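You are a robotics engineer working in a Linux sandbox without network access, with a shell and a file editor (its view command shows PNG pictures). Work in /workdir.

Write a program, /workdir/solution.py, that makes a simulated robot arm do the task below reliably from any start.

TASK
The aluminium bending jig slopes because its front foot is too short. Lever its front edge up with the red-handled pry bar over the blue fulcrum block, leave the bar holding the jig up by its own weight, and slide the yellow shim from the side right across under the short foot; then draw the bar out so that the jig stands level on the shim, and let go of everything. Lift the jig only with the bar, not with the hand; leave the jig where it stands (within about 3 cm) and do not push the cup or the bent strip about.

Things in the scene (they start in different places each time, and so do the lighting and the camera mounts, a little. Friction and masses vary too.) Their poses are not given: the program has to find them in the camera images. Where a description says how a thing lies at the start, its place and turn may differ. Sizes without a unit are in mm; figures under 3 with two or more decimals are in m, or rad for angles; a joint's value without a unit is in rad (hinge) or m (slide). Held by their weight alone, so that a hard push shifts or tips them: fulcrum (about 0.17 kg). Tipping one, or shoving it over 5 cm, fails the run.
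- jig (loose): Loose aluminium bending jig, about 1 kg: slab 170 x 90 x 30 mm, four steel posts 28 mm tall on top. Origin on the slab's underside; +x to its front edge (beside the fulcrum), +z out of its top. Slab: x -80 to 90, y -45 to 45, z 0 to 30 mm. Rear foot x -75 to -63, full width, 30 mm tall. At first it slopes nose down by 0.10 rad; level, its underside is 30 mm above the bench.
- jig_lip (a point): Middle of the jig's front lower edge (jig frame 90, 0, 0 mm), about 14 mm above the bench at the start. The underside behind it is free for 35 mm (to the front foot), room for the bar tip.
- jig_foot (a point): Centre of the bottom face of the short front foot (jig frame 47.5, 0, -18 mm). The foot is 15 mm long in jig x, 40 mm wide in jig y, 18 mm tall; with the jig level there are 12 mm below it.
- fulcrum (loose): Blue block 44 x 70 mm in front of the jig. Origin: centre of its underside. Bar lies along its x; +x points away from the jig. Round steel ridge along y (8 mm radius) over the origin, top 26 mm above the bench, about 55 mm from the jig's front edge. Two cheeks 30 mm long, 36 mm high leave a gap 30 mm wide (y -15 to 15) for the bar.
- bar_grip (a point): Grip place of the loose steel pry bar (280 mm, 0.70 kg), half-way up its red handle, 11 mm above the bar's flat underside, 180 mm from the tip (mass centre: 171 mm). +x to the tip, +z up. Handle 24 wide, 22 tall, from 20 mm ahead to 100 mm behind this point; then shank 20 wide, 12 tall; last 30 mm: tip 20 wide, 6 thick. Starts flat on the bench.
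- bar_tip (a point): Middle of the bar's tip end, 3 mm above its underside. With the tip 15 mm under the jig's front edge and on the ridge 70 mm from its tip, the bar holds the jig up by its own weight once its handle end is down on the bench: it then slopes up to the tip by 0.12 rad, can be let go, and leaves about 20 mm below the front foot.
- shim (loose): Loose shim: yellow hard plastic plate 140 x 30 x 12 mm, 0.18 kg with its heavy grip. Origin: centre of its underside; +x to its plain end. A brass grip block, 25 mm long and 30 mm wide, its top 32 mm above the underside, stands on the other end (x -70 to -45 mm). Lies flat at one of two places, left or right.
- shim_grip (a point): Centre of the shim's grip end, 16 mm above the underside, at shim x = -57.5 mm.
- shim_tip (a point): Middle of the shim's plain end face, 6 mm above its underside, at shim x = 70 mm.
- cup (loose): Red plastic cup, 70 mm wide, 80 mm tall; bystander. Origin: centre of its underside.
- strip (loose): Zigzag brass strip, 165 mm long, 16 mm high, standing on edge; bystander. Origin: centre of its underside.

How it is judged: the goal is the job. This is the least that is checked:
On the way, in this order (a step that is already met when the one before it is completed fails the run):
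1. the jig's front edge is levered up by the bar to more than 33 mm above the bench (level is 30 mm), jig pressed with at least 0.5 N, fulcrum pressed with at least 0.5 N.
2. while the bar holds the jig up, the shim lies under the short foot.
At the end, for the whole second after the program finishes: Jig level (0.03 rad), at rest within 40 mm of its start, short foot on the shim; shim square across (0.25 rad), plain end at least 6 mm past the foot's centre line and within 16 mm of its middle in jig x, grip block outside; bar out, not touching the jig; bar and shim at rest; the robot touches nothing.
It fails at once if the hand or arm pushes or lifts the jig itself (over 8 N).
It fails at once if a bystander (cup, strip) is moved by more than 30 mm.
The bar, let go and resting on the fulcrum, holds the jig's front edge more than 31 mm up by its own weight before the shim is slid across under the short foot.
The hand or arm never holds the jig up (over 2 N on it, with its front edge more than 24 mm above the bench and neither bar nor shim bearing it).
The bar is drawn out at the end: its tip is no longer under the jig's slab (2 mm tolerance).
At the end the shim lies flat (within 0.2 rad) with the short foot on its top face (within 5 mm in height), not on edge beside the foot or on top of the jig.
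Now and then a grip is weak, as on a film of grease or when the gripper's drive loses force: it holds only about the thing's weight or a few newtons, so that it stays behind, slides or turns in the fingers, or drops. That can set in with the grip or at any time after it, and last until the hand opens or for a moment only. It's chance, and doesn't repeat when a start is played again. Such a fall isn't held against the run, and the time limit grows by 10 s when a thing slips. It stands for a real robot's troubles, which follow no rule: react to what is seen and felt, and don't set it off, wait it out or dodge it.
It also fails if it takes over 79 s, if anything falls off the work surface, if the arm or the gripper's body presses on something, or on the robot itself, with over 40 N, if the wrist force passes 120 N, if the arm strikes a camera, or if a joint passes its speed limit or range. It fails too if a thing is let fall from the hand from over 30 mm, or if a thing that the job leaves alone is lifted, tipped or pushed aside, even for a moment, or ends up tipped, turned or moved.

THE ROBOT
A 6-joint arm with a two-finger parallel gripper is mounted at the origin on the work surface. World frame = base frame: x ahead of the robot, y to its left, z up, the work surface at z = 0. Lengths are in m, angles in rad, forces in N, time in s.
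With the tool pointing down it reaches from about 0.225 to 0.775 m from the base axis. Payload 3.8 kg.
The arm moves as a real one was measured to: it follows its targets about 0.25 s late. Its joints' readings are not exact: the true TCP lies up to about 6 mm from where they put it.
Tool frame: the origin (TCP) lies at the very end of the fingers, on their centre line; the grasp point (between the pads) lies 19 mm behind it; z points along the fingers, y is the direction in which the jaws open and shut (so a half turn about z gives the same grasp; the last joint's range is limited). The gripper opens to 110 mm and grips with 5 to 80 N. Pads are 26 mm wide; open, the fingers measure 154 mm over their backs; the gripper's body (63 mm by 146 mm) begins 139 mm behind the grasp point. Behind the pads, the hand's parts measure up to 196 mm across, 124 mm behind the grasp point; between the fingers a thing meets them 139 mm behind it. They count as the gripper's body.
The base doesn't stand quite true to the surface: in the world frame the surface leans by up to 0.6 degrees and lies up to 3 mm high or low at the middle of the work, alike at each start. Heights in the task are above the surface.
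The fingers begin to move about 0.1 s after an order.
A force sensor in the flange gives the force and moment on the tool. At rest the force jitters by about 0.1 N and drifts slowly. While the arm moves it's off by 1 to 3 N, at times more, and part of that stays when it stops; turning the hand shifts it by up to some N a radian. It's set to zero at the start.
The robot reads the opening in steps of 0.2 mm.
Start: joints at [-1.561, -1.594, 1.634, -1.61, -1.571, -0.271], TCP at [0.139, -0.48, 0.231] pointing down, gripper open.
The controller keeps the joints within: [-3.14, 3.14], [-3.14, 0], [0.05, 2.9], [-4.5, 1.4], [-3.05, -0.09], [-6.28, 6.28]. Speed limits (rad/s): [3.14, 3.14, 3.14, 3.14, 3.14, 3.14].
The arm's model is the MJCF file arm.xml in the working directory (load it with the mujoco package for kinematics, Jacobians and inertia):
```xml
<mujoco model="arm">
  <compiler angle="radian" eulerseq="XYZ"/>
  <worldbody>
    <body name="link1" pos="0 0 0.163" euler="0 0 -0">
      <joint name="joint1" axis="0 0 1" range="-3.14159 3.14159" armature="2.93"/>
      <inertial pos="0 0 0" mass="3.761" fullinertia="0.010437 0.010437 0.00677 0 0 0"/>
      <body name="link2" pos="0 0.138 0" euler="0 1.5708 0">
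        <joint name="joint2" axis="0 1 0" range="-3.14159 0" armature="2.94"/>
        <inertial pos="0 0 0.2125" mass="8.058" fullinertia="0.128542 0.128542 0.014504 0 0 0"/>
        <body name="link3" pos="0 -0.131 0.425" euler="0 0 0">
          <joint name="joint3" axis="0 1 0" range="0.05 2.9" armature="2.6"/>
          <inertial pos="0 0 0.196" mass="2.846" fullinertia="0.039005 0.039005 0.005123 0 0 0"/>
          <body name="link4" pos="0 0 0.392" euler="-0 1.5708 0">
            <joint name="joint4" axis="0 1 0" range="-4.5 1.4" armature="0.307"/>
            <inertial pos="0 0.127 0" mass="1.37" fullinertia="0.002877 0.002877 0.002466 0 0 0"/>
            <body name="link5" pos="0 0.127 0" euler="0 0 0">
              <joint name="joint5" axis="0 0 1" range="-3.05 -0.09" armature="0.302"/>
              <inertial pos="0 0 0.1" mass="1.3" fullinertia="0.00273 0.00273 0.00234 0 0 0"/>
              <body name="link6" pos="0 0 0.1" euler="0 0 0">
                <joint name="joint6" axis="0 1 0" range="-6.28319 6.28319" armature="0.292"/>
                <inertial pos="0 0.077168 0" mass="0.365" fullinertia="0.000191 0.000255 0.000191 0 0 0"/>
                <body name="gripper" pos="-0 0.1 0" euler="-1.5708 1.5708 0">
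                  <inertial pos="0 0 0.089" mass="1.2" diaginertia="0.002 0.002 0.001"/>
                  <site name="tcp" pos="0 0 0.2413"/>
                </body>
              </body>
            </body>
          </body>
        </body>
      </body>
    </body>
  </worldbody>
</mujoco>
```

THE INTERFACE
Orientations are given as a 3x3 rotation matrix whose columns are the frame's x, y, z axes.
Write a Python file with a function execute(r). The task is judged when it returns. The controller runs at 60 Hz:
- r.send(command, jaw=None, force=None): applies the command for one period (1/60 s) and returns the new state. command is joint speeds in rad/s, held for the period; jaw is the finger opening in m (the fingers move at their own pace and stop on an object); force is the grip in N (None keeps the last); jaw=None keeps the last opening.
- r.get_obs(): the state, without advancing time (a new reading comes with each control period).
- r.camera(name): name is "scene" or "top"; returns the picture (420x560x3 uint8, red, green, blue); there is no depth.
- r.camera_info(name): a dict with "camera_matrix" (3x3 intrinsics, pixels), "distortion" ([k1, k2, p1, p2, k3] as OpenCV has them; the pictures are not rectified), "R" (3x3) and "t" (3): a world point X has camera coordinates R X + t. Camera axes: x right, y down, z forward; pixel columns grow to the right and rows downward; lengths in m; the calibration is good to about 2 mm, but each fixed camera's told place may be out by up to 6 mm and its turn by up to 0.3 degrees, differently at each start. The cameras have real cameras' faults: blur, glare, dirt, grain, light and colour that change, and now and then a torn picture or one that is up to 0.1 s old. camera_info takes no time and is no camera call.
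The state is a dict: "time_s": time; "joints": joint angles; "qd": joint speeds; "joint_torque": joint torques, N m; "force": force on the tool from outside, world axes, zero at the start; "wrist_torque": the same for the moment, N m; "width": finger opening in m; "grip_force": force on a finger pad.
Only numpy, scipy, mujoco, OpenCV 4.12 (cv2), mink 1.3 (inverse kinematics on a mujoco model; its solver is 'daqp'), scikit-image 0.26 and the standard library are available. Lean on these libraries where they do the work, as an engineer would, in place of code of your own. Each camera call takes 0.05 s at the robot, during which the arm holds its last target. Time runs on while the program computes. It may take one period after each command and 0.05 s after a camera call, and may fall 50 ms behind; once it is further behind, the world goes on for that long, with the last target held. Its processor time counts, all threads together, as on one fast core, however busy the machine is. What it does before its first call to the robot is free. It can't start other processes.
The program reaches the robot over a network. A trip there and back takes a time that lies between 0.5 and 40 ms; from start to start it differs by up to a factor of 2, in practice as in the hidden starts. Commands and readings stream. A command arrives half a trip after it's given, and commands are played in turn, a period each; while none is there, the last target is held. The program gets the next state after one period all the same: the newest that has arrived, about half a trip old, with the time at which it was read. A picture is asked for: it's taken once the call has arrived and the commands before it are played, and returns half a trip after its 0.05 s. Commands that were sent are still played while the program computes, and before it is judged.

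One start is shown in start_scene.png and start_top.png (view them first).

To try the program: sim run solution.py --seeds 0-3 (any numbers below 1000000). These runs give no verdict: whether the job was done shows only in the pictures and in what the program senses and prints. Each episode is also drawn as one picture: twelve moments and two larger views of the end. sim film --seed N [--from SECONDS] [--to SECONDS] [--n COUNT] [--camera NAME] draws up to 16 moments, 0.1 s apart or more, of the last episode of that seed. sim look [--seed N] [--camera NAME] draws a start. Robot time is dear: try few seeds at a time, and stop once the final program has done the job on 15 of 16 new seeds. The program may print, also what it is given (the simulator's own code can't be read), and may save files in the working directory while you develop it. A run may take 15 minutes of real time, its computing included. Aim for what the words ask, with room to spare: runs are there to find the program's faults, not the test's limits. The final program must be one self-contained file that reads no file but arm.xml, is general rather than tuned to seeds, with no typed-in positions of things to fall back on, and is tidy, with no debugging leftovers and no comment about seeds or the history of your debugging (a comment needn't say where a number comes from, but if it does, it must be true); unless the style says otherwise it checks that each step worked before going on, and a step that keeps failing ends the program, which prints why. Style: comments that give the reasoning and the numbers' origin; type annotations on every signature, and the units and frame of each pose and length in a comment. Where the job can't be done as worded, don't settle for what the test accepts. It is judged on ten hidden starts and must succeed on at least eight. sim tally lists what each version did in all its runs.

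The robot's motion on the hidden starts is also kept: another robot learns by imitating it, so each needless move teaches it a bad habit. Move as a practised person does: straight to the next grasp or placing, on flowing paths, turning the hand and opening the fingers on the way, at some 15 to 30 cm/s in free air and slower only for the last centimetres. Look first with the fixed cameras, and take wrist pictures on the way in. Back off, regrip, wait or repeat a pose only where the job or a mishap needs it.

```bash
cd /workdir; ls -la; cat arm.xml | head -5; sim --help; nproc; python -V
```

View /workdir/start_scene.png

View /workdir/start_top.png

```text
total 544
drwxr-xr-x  3 agent agent   4096 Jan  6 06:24 .
drwxr-xr-x 23 root  root    4096 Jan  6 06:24 ..
-rw-r--r--  1 agent agent   1907 Jan  1  1970 arm.xml
drwxr-xr-x  2 agent agent   4096 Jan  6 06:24 pics
-rw-r--r--  1 agent agent 293272 Jan  1  1970 start_scene.png
-rw-r--r--  1 agent agent 244653 Jan  1  1970 start_top.png
<mujoco model="arm">
  <compiler angle="radian" eulerseq="XYZ"/>
  <worldbody>
    <body name="link1" pos="0 0 0.163" euler="0 0 -0">
      <joint name="joint1" axis="0 0 1" range="-3.14159 3.14159" armature="2.93"/>
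usage: sim [-h] {run,look,film,tally} ...

positional arguments:
  {run,look,film,tally}

options:
  -h, --help            show this help message and exit
4
Python 3.13.15
```

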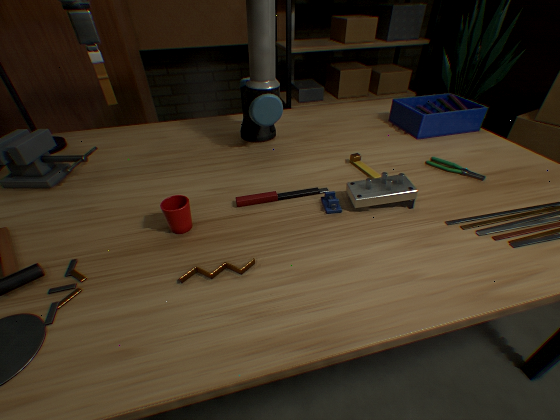

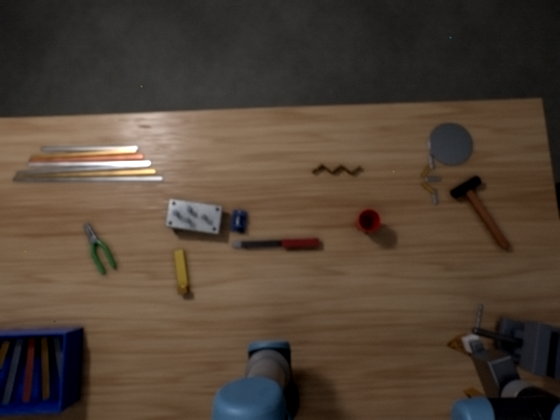

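```bash
cd /workdir; for c in run look film tally; do sim $c --help; done; ls -la pics; sim tally; pip list 2>/dev/null
```

```text
usage: sim run [-h] [--seeds SEEDS] [--film] program

positional arguments:
  program

options:
  -h, --help     show this help message and exit
  --seeds SEEDS
  --film
usage: sim look [-h] [--seed SEED] [--camera CAMERA]

options:
  -h, --help       show this help message and exit
  --seed SEED
  --camera CAMERA
usage: sim film [-h] [--seed SEED] [--from START] [--to STOP] [--n N]
                [--camera CAMERA]

options:
  -h, --help       show this help message and exit
  --seed SEED
  --from START
  --to STOP
  --n N
  --camera CAMERA
usage: sim tally [-h] [program]

positional arguments:
  program

options:
  -h, --help  show this help message and exit
total 8
drwxr-xr-x 2 agent agent 4096 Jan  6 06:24 .
drwxr-xr-x 3 agent agent 4096 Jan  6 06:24 ..
no runs yet
```

```bash
cd /workdir; time sim look --seed 1; sim look --seed 2 --camera top; ls -la pics
```

```text
picture: /workdir/pics/look_1.png
picture: /workdir/pics/look_2.png
total 532
drwxr-xr-x 2 agent agent   4096 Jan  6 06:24 .
drwxr-xr-x 3 agent agent   4096 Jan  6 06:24 ..
-rw-r--r-- 1 agent agent 255765 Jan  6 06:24 look_1.png
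-rw-r--r-- 1 agent agent 277758 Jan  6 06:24 look_2.png

real	0m3.242s
user	0m0.052s
sys	0m0.006s
```

View /workdir/pics/look_1.png

View /workdir/pics/look_2.png

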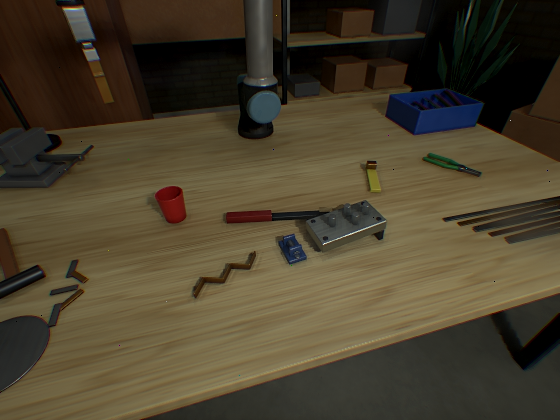

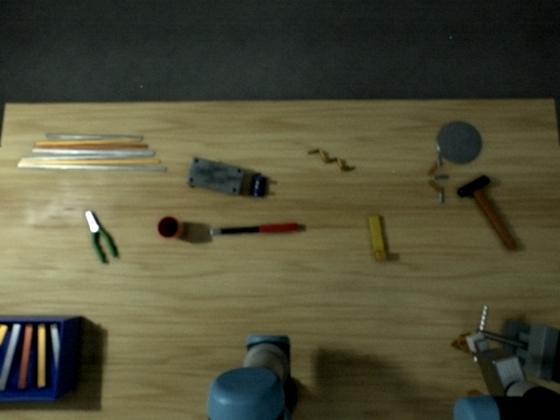

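```bash
cd /workdir; mkdir -p data dev; cat > dev/grab.py <<'E'
import numpy as np, pickle, time, os, glob
def execute(r):
    d={'info':{c:r.camera_info(c) for c in('scene','top')},'scene':[],'top':[],'obs':r.get_obs()}
    for i in range(4):
        for c in ('scene','top'):
            d[c].append(r.camera(c))
    print(r.get_obs()); print(d['info']); print(os.getcwd(), [a for a in dir(r) if not a.startswith('_')])
    import hashlib
    n=hashlib.md5(np.array(d['info']['top']['t']).tobytes()).hexdigest()[:6]
    print('saved',n)
    pickle.dump(d,open(f'data/g_{n}.pkl','wb'))
E
time sim run dev/grab.py --seeds 0-1; ls data pics
```

```text
seed 0: ran (1.71 s)
  peaks (forces smoothed over 0.04 s; joint_speed as a share of its limit): {'wrist_N': 0.03, 'joint_speed': 0.0}
  printed:
    {'time_s': 0.4083, 'joints': array([-1.561296, -1.594296,  1.6338  , -1.610292, -1.5708  , -0.271296]), 'qd': array([-0.00083439,  0.00187411,  0.00089636,  0.00054126,  0.00068948,
           -0.00064302]), 'joint_torque': array([-1.31808026e-01, -2.35411745e+01, -2.45387938e+01, -2.76224403e+00,
            1.80955936e-04, -1.80622959e-02]), 'force': array([-0.24055761, -0.14750856,  0.01072495]), 'wrist_torque': array([ 0.00420938, -0.00066054, -0.00321491]), 'grip_force': 0.0, 'width': 0.1104}
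    {'scene': {'camera_matrix': array([[288.98333333,   0.        , 279.5       ],
           [  0.        , 288.98333333, 209.5       ],
           [  0.        ,   0.        ,   1.        ]]), 'distortion': array([-0.0033,  0.0014,  0.    ,  0.    ,  0.    ]), 'R': array([[ 0.2647167 ,  0.96429502,  0.00775746],
           [ 0.57089762, -0.15022853, -0.80716002],
           [-0.777175  ,  0.21809745, -0.59028173]]), 't': array([-0.09999643, -0.2967317 ,  1.2608707 ])}, 'top': {'camera_matrix': array([[374.24333333,   0.        , 279.5       ],
           [  0.        , 374.24333333, 209.5       ],
           [  0.        ,   0.        ,   1.        ]]), 'distortion': array([-0.05,  0.06,  0.  ,  0.  ,  0.  ]), 'R': array([[ 1.09453199e-02, -9.99939399e-01,  1.18287344e-03],
           [-9.85824841e-01, -1.09888680e-02, -1.67417525e-01],
           [ 1.67420378e-01,  6.66332359e-04, -9.85885375e-01]]), 't': array([-0.0534164 ,  0.57322369,  1.14568174])}}
    /workdir ['MotionError', 'camera', 'camera_info', 'get_obs', 'send']
    saved 69f322
seed 1: ran (1.71 s)
  peaks (forces smoothed over 0.04 s; joint_speed as a share of its limit): {'wrist_N': 0.03, 'joint_speed': 0.0}
  printed:
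    {'time_s': 0.4083, 'joints': array([-1.561296, -1.594296,  1.6338  , -1.610304, -1.5708  , -0.271296]), 'qd': array([ 0.00020189, -0.00094985,  0.00016535,  0.00150864, -0.00094978,
            0.00044099]), 'joint_torque': array([-1.60695533e-01, -2.34569208e+01, -2.45563886e+01, -2.79337170e+00,
           -7.63246260e-04, -3.38194059e-02]), 'force': array([-0.00506214,  0.00118362,  0.05127946]), 'wrist_torque': array([-0.00520763, -0.00689059,  0.00456037]), 'grip_force': 0.0, 'width': 0.1104}
    {'scene': {'camera_matrix': array([[288.98333333,   0.        , 279.5       ],
           [  0.        , 288.98333333, 209.5       ],
           [  0.        ,   0.        ,   1.        ]]), 'distortion': array([-0.0033,  0.0014,  0.    ,  0.    ,  0.    ]), 'R': array([[ 0.26302618,  0.96468448, -0.01418051],
           [ 0.60206609, -0.1756059 , -0.77889601],
           [-0.75387907,  0.19633244, -0.62699276]]), 't': array([-0.10267297, -0.33988642,  1.23136473])}, 'top': {'camera_matrix': array([[374.24333333,   0.        , 279.5       ],
           [  0.        , 374.24333333, 209.5       ],
           [  0.        ,   0.        ,   1.        ]]), 'distortion': array([-0.05,  0.06,  0.  ,  0.  ,  0.  ]), 'R': array([[ 0.01400471, -0.99955409,  0.02637215],
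           [-0.98493888, -0.01833607, -0.17192788],
           [ 0.17233478, -0.02356716, -0.98475647]]), 't': array([-0.06427128,  0.57480677,  1.12402692])}}
    /workdir ['MotionError', 'camera', 'camera_info', 'get_obs', 'send']
    saved 9c64a5
2 run
data:
g_69f322.pkl
g_9c64a5.pkl

pics:
look_1.png
look_2.png

real	0m7.140s
user	0m0.044s
sys	0m0.011s
```

```bash
cd /workdir; cat > dev/grab.py <<'E'
import numpy as np, pickle, hashlib
def execute(r):
    d={'info':{c:r.camera_info(c) for c in('scene','top')},'scene':[],'top':[],'obs':r.get_obs()}
    for i in range(4):
        for c in ('scene','top'):
            d[c].append(r.camera(c))
    n=hashlib.md5(np.array(d['info']['top']['t']).tobytes()).hexdigest()[:6]
    print('saved',n)
    pickle.dump(d,open(f'data/g_{n}.pkl','wb'))
E
mv data/g_69f322.pkl data/s0.pkl; mv data/g_9c64a5.pkl data/s1.pkl
sim run dev/grab.py --seeds 2-15 > /tmp/o.txt; python - <<'E'
import re,os
t=open('/tmp/o.txt').read()
for s,n in re.findall(r'seed (\d+):.*?saved (\w+)',t,re.S): os.rename(f'data/g_{n}.pkl',f'data/s{s}.pkl')
import pickle,cv2,numpy as np
for cam,(x0,x1,y0,y1) in (('top',(130,430,120,320)),('scene',(140,440,130,330))):
  for h in range(2):
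    ims=[]
    for s in range(8*h,8*h+8):
        d=pickle.load(open(f'data/s{s}.pkl','rb'))
        im=cv2.resize(d[cam][0][y0:y1,x0:x1],None,fx=2,fy=2,interpolation=cv2.INTER_CUBIC)
        cv2.putText(im,str(s),(5,20),0,.7,(255,255,255),2);ims.append(im)
    ims.append(ims[0]*0)
    cv2.imwrite(f'pics/{cam}{h}.png',np.vstack([np.hstack(ims[i*3:i*3+3]) for i in range(3)])[...,::-1])
E
```

View /workdir/pics/top0.png

View /workdir/pics/top1.png

View /workdir/pics/scene0.png

View /workdir/pics/scene1.png

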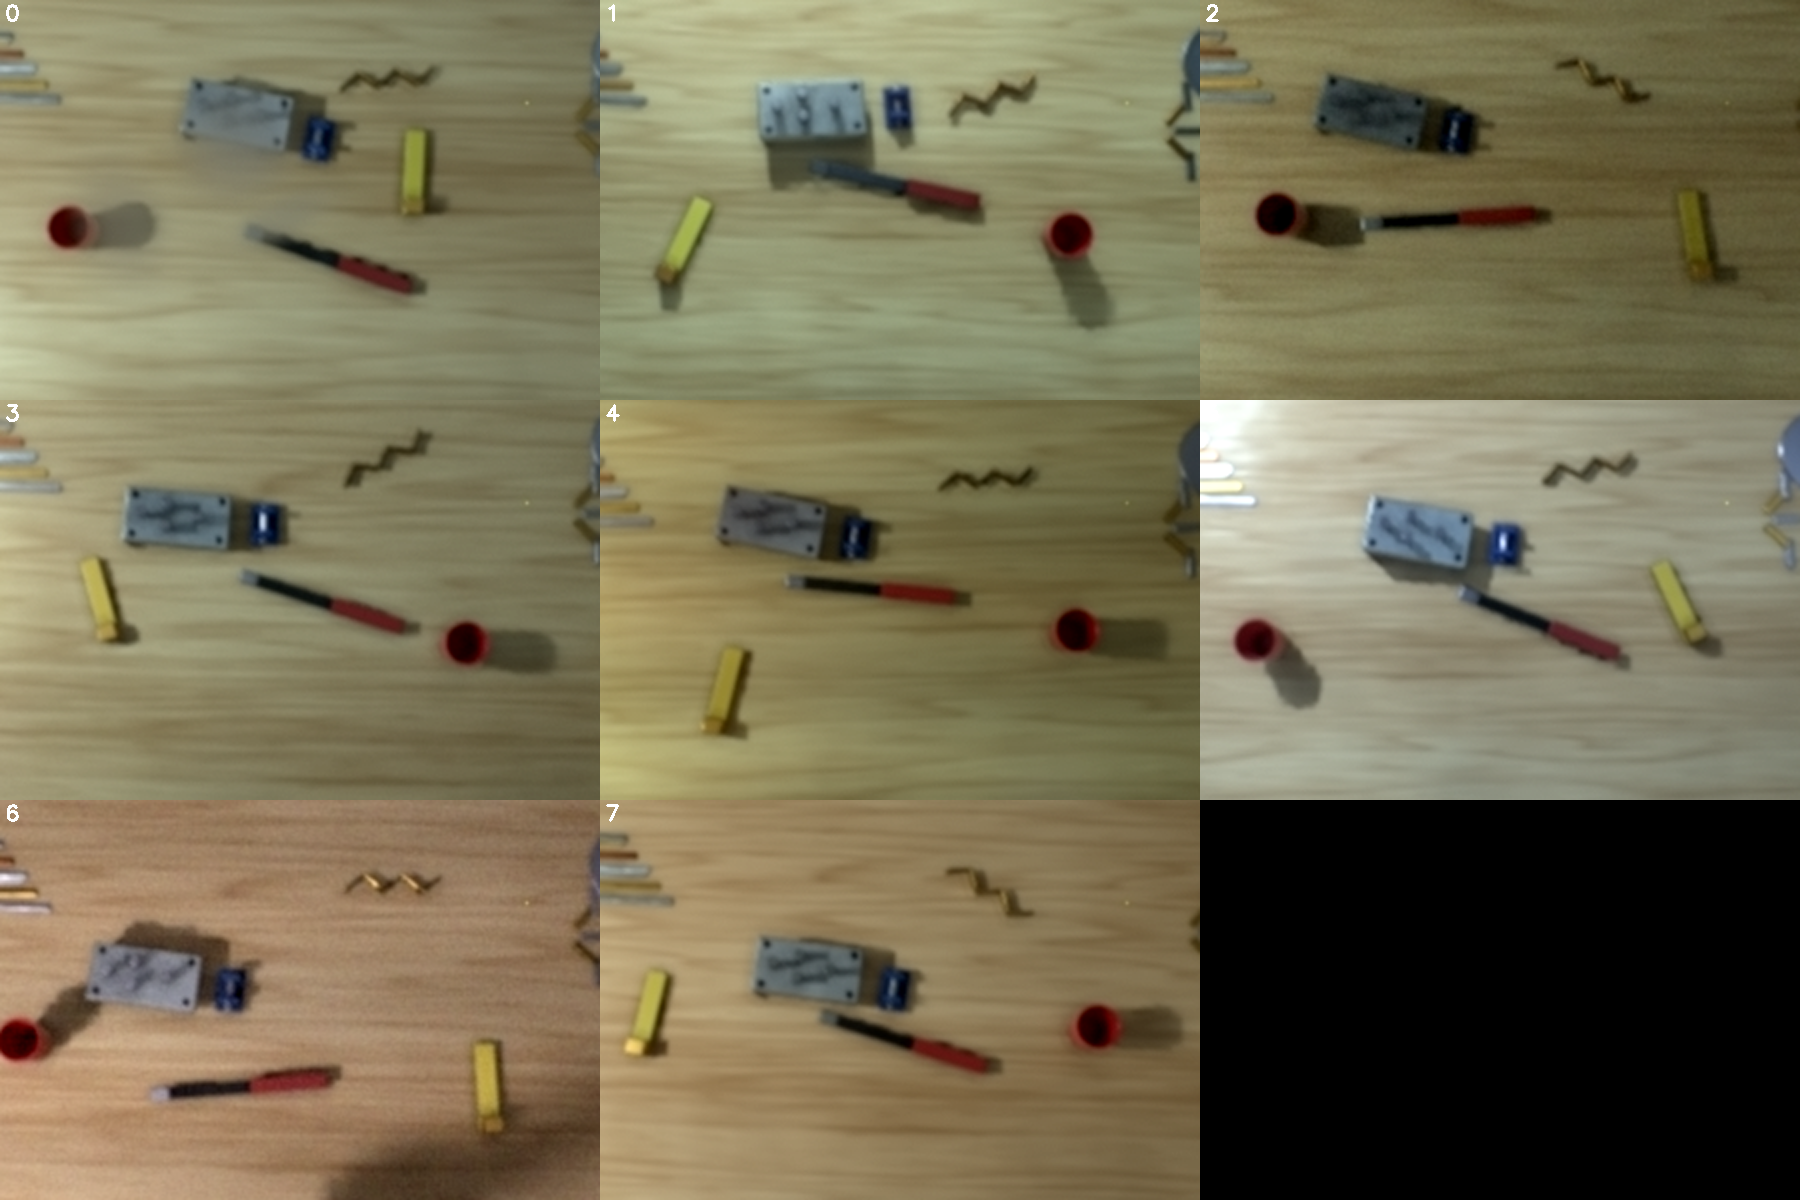

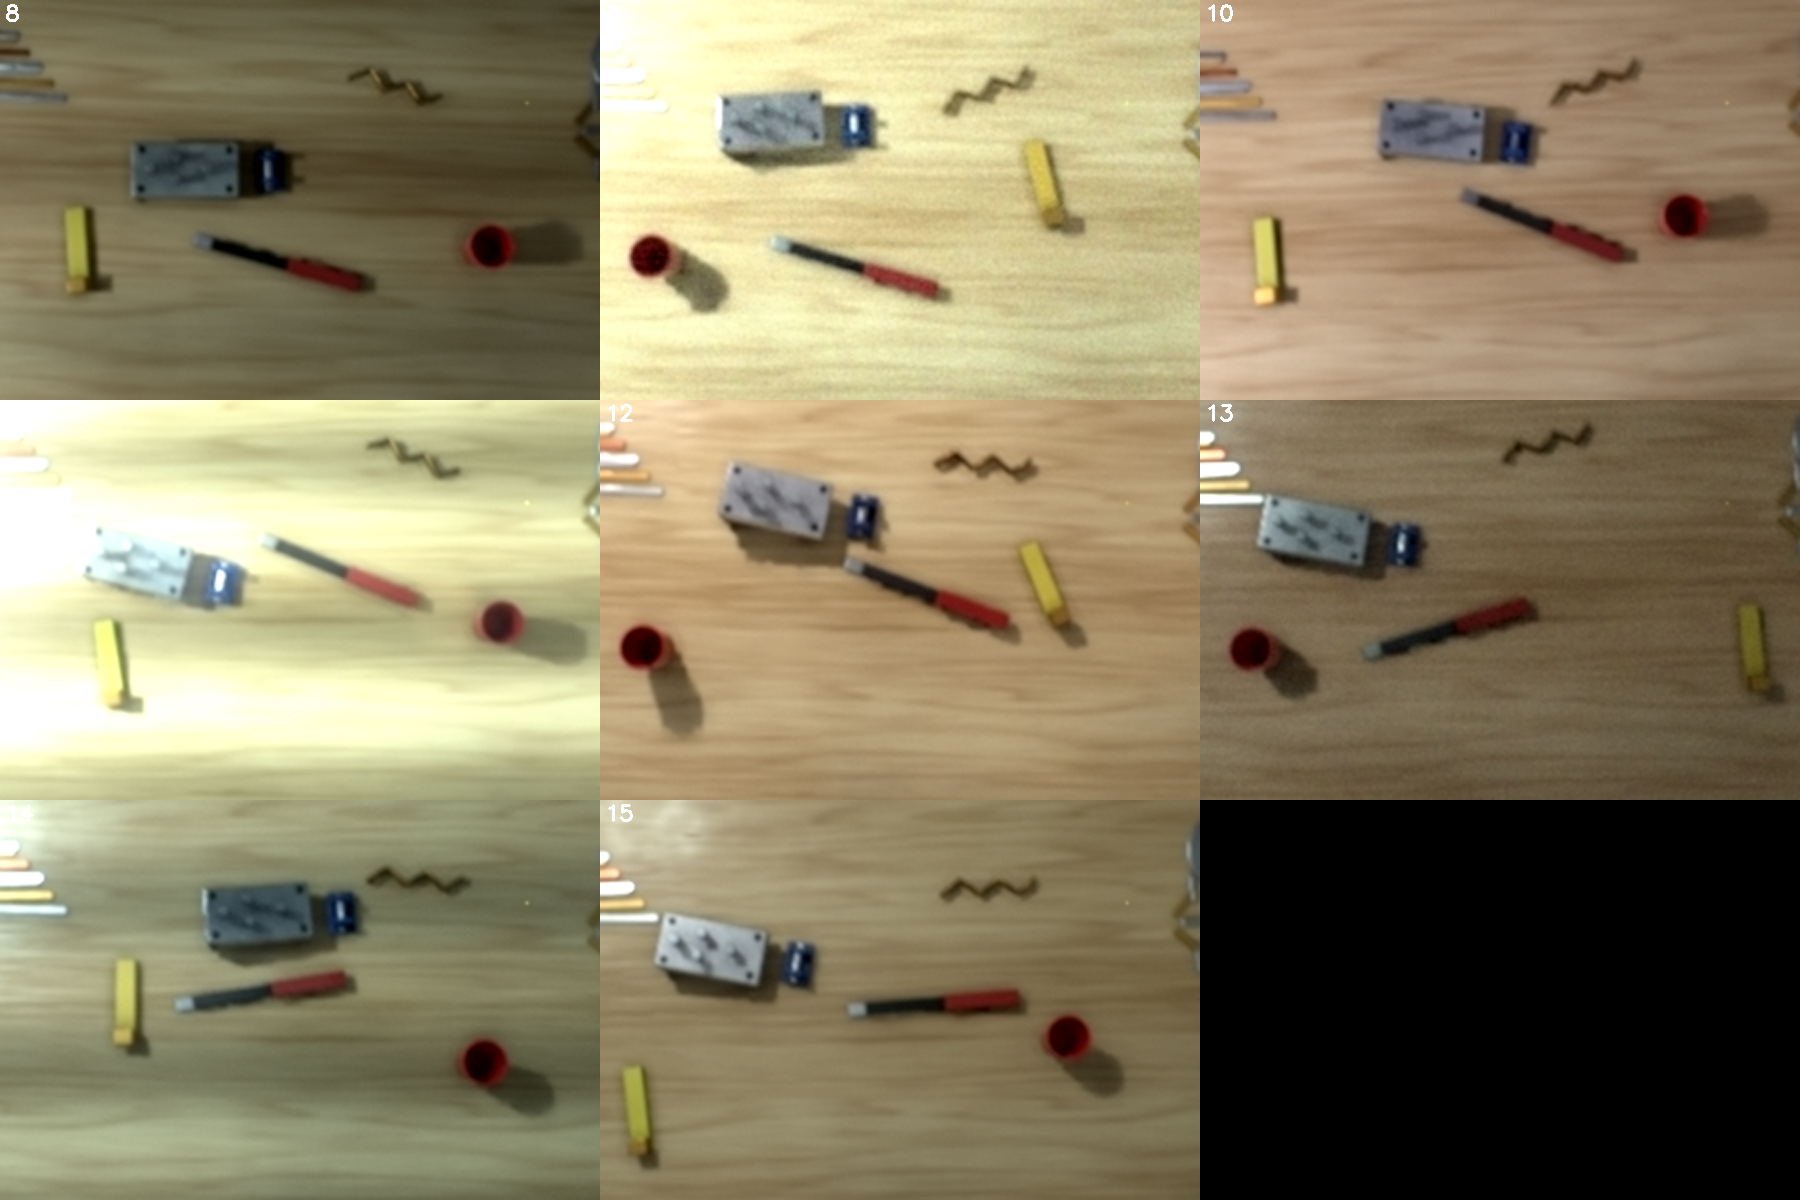

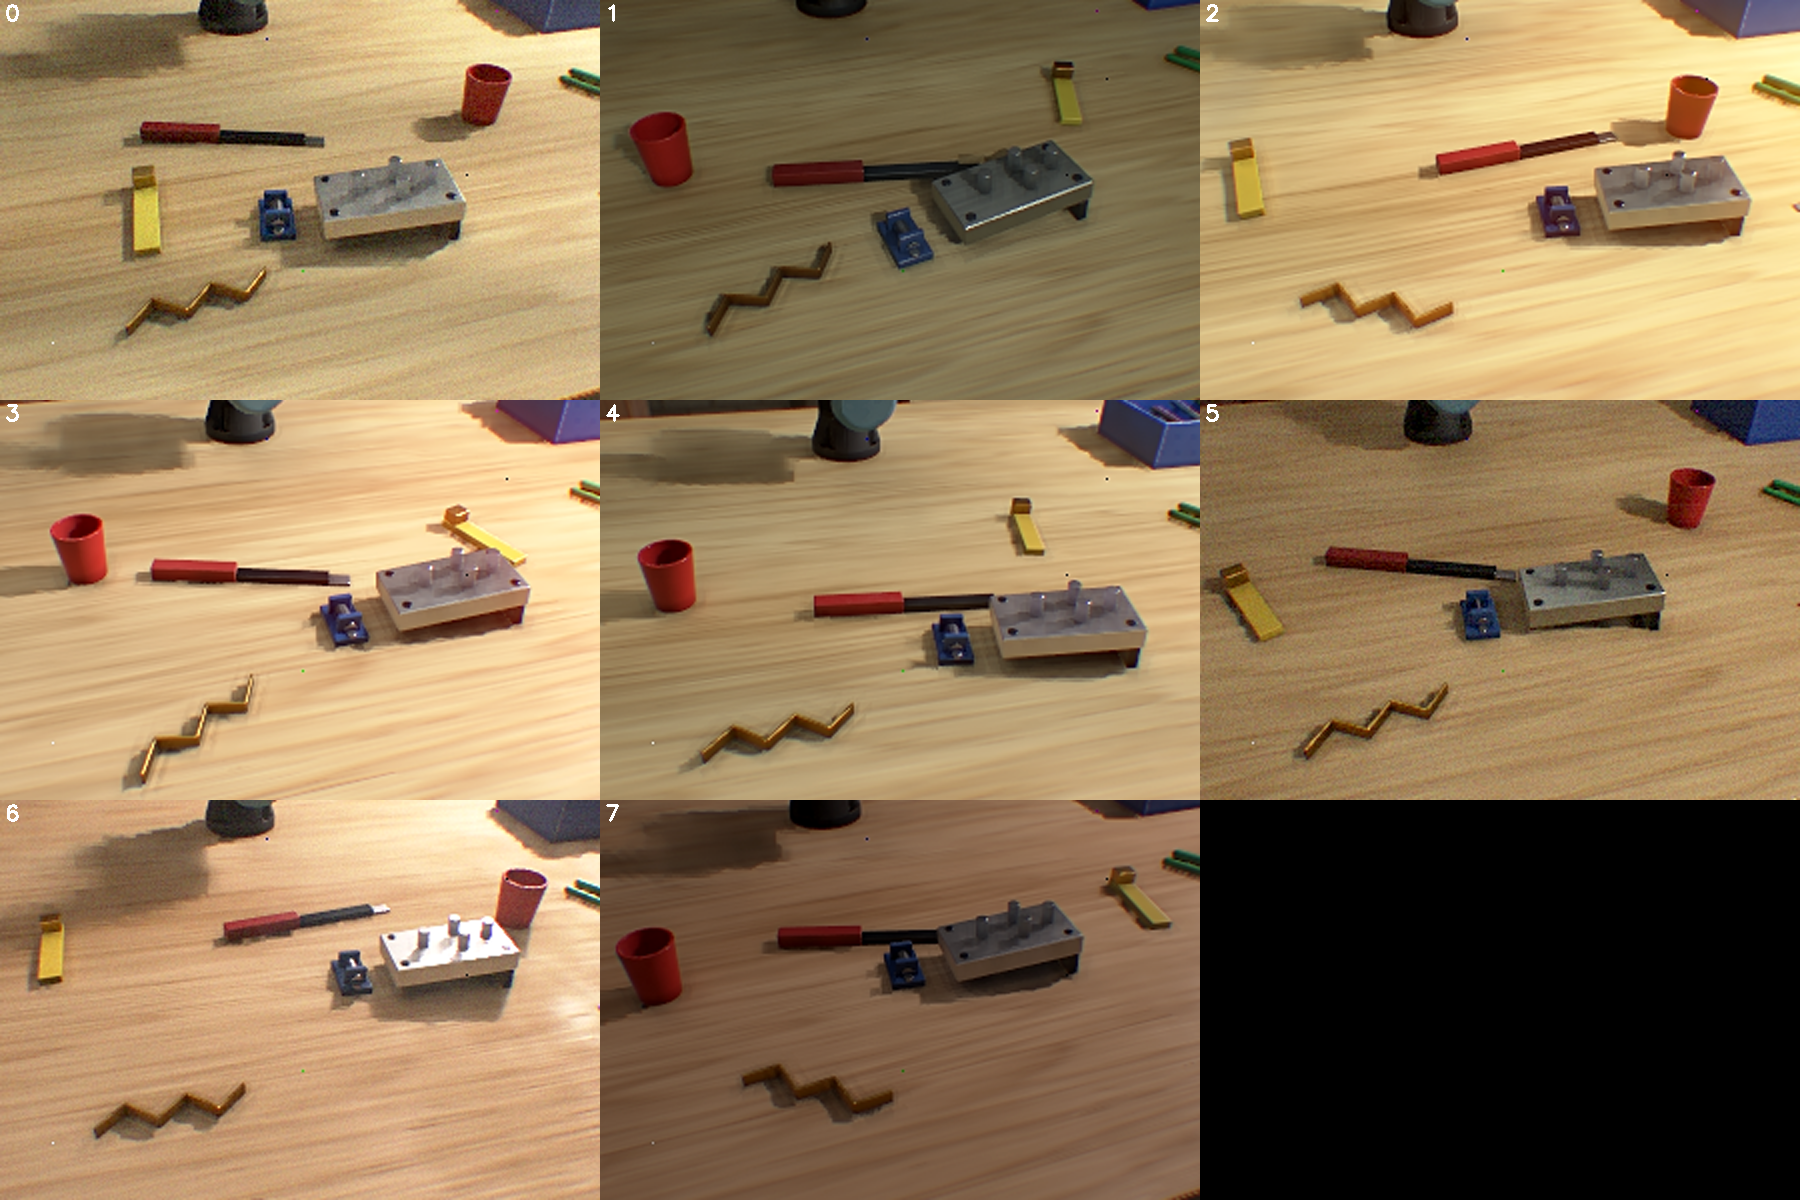

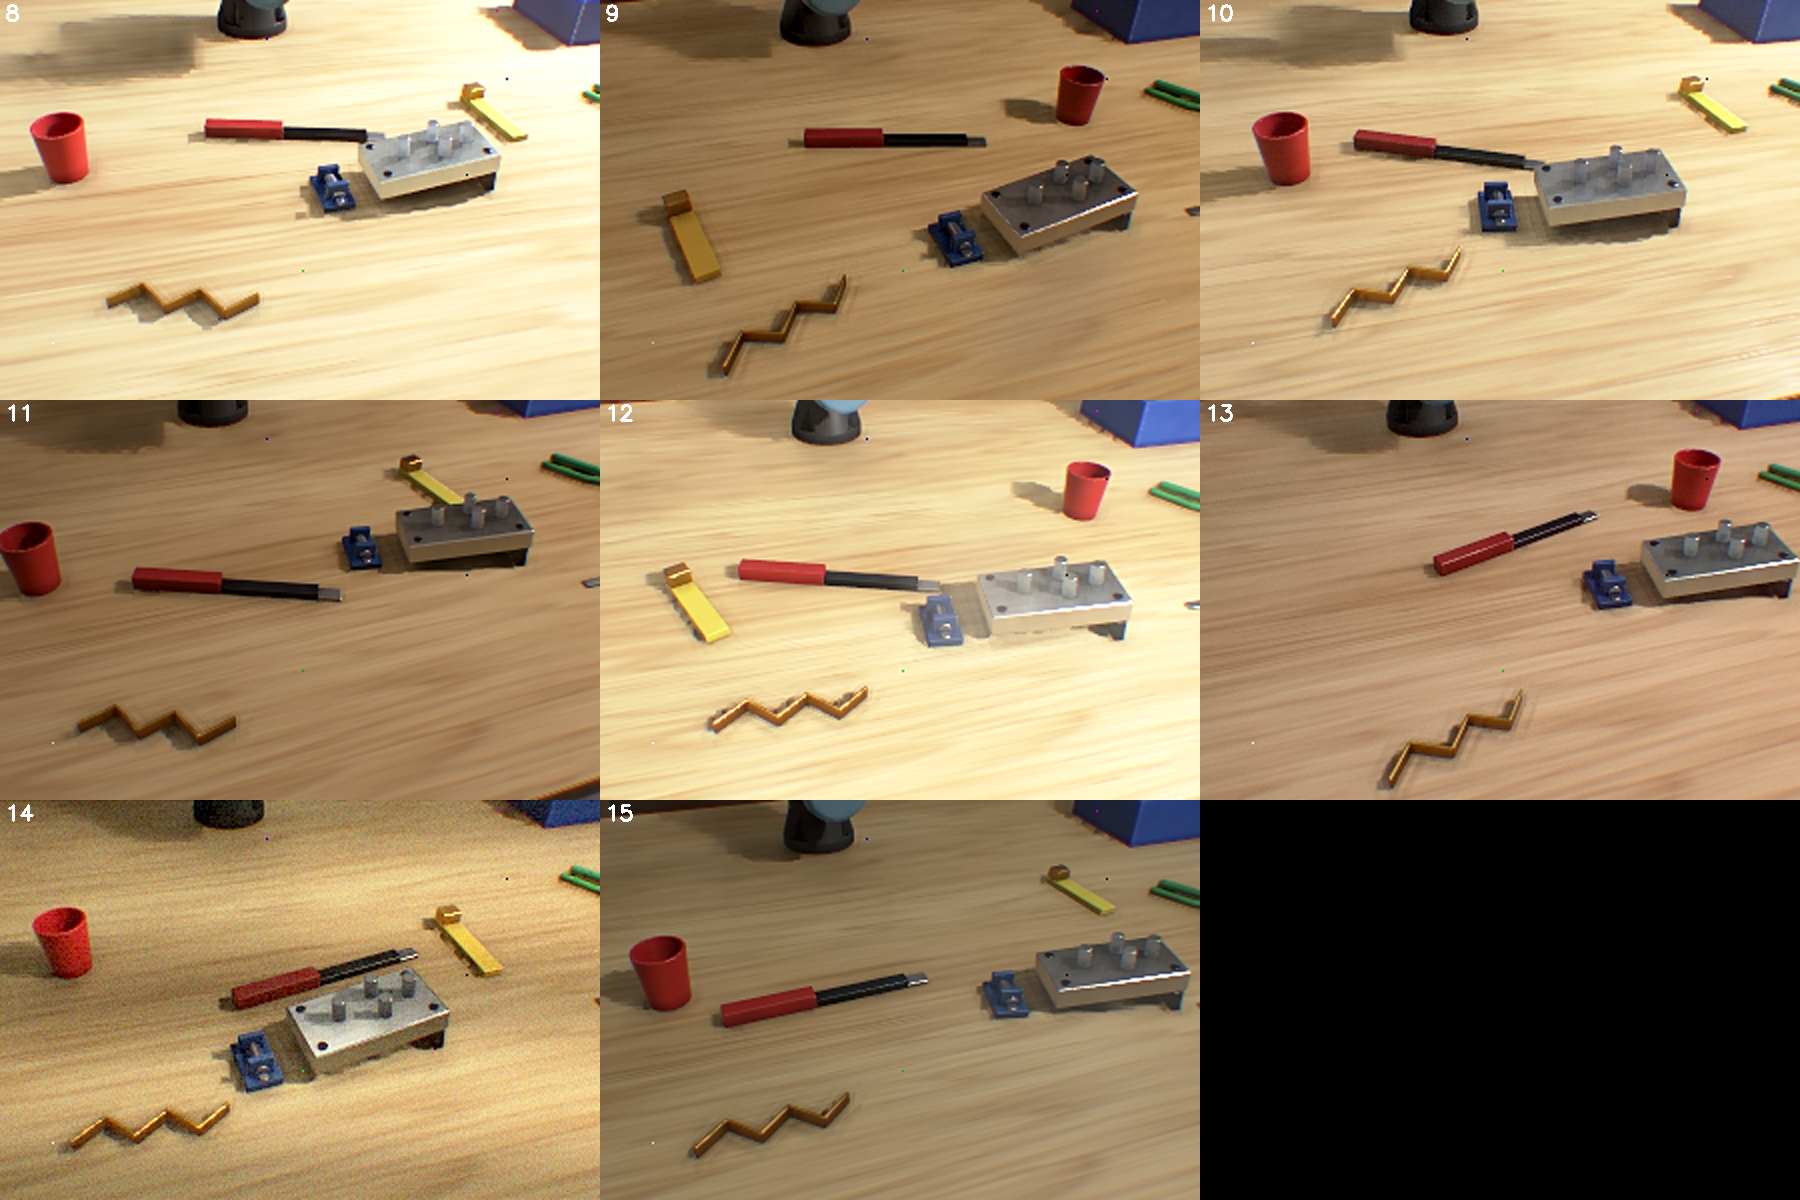

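```bash
cd /workdir; python - <<'E'
import pickle,cv2,numpy as np
def crop(s,cam,cx,cy,w=100,h=60,k=8):
    d=pickle.load(open(f'data/s{s}.pkl','rb'))
    im=np.mean(d[cam],0).astype(np.uint8)
    return cv2.resize(im[cy-h//2:cy+h//2,cx-w//2:cx+w//2],None,fx=k,fy=k,interpolation=cv2.INTER_CUBIC)
a=np.hstack([crop(4,'scene',355,242,120,60,7),crop(9,'scene',352,240,120,60,7)])
b=np.hstack([crop(3,'top',235,182,120,60,7),crop(15,'top',200,200,120,60,7)])
c=np.hstack([crop(9,'scene',200,250,120,60,7),crop(0,'scene',255,200,120,60,7)])
cv2.imwrite('pics/z.png',np.vstack([a,b,c])[...,::-1])
for s in (0,5,9):
  d=pickle.load(open(f'data/s{s}.pkl','rb'))
  for cam in('top','scene'):
    print(s,cam,[im[150:300,150:400].mean((0,1)).round(1) for im in d[cam]],np.std(d[cam][0][150:300,150:400].astype(float)-d[cam][1][150:300,150:400]), -d['info'][cam]['R'].T@d['info'][cam]['t'])
E
sim look --seed 1 --camera foo; python -c "
import mujoco
m=mujoco.MjModel.from_xml_path('arm.xml')
try:
  r=mujoco.Renderer(m);print('GL ok')
except Exception as e: print(e)"
```

View /workdir/pics/z.png

```text
0 top [array([130.9, 128. ,  98.9]), array([130.9, 128. ,  98.9]), array([134.8, 131.7, 102.1]), array([130.9, 128. ,  98.9])] 0.9269687511453664 [ 0.37387234 -0.04787749  1.22554175]
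0 scene [array([168.2, 143.3, 102.2]), array([185.4, 159.5, 114.7]), array([206.3, 181.9, 133.2]), array([192.5, 166.9, 120.4])] 14.666654404961879 [ 1.17579133 -0.22314419  0.50553469]
5 top [array([144.7, 143.1, 124.9]), array([139.4, 137.9, 120.1]), array([145. , 143.4, 125.2]), array([144.7, 143.1, 124.9])] 1.2956437743625537 [ 0.37699104 -0.04814054  1.23891826]
5 scene [array([143.8, 114.5,  77.5]), array([173.3, 139.1,  96. ]), array([122.7,  96.9,  64.3]), array([171.5, 137.7,  94.8])] 10.98573007074357 [ 1.18798496 -0.20195831  0.50217295]
9 top [array([212.9, 203.9, 155. ]), array([211.2, 202.1, 153.6]), array([210.7, 201.7, 153.1]), array([208.5, 199.6, 151.3])] 4.303901896857987 [ 0.3879776  -0.05299926  1.22442816]
9 scene [array([144. , 112.1,  73.9]), array([202.9, 162.4, 111. ]), array([199.3, 158.8, 108.3]), array([202.8, 162.3, 110.9])] 13.583797584180216 [ 1.14698542 -0.20308952  0.50864333]
module 'mujoco.rendering.classic.gl_context' has no attribute 'GLContext'
refused: cameras: scene, top
```

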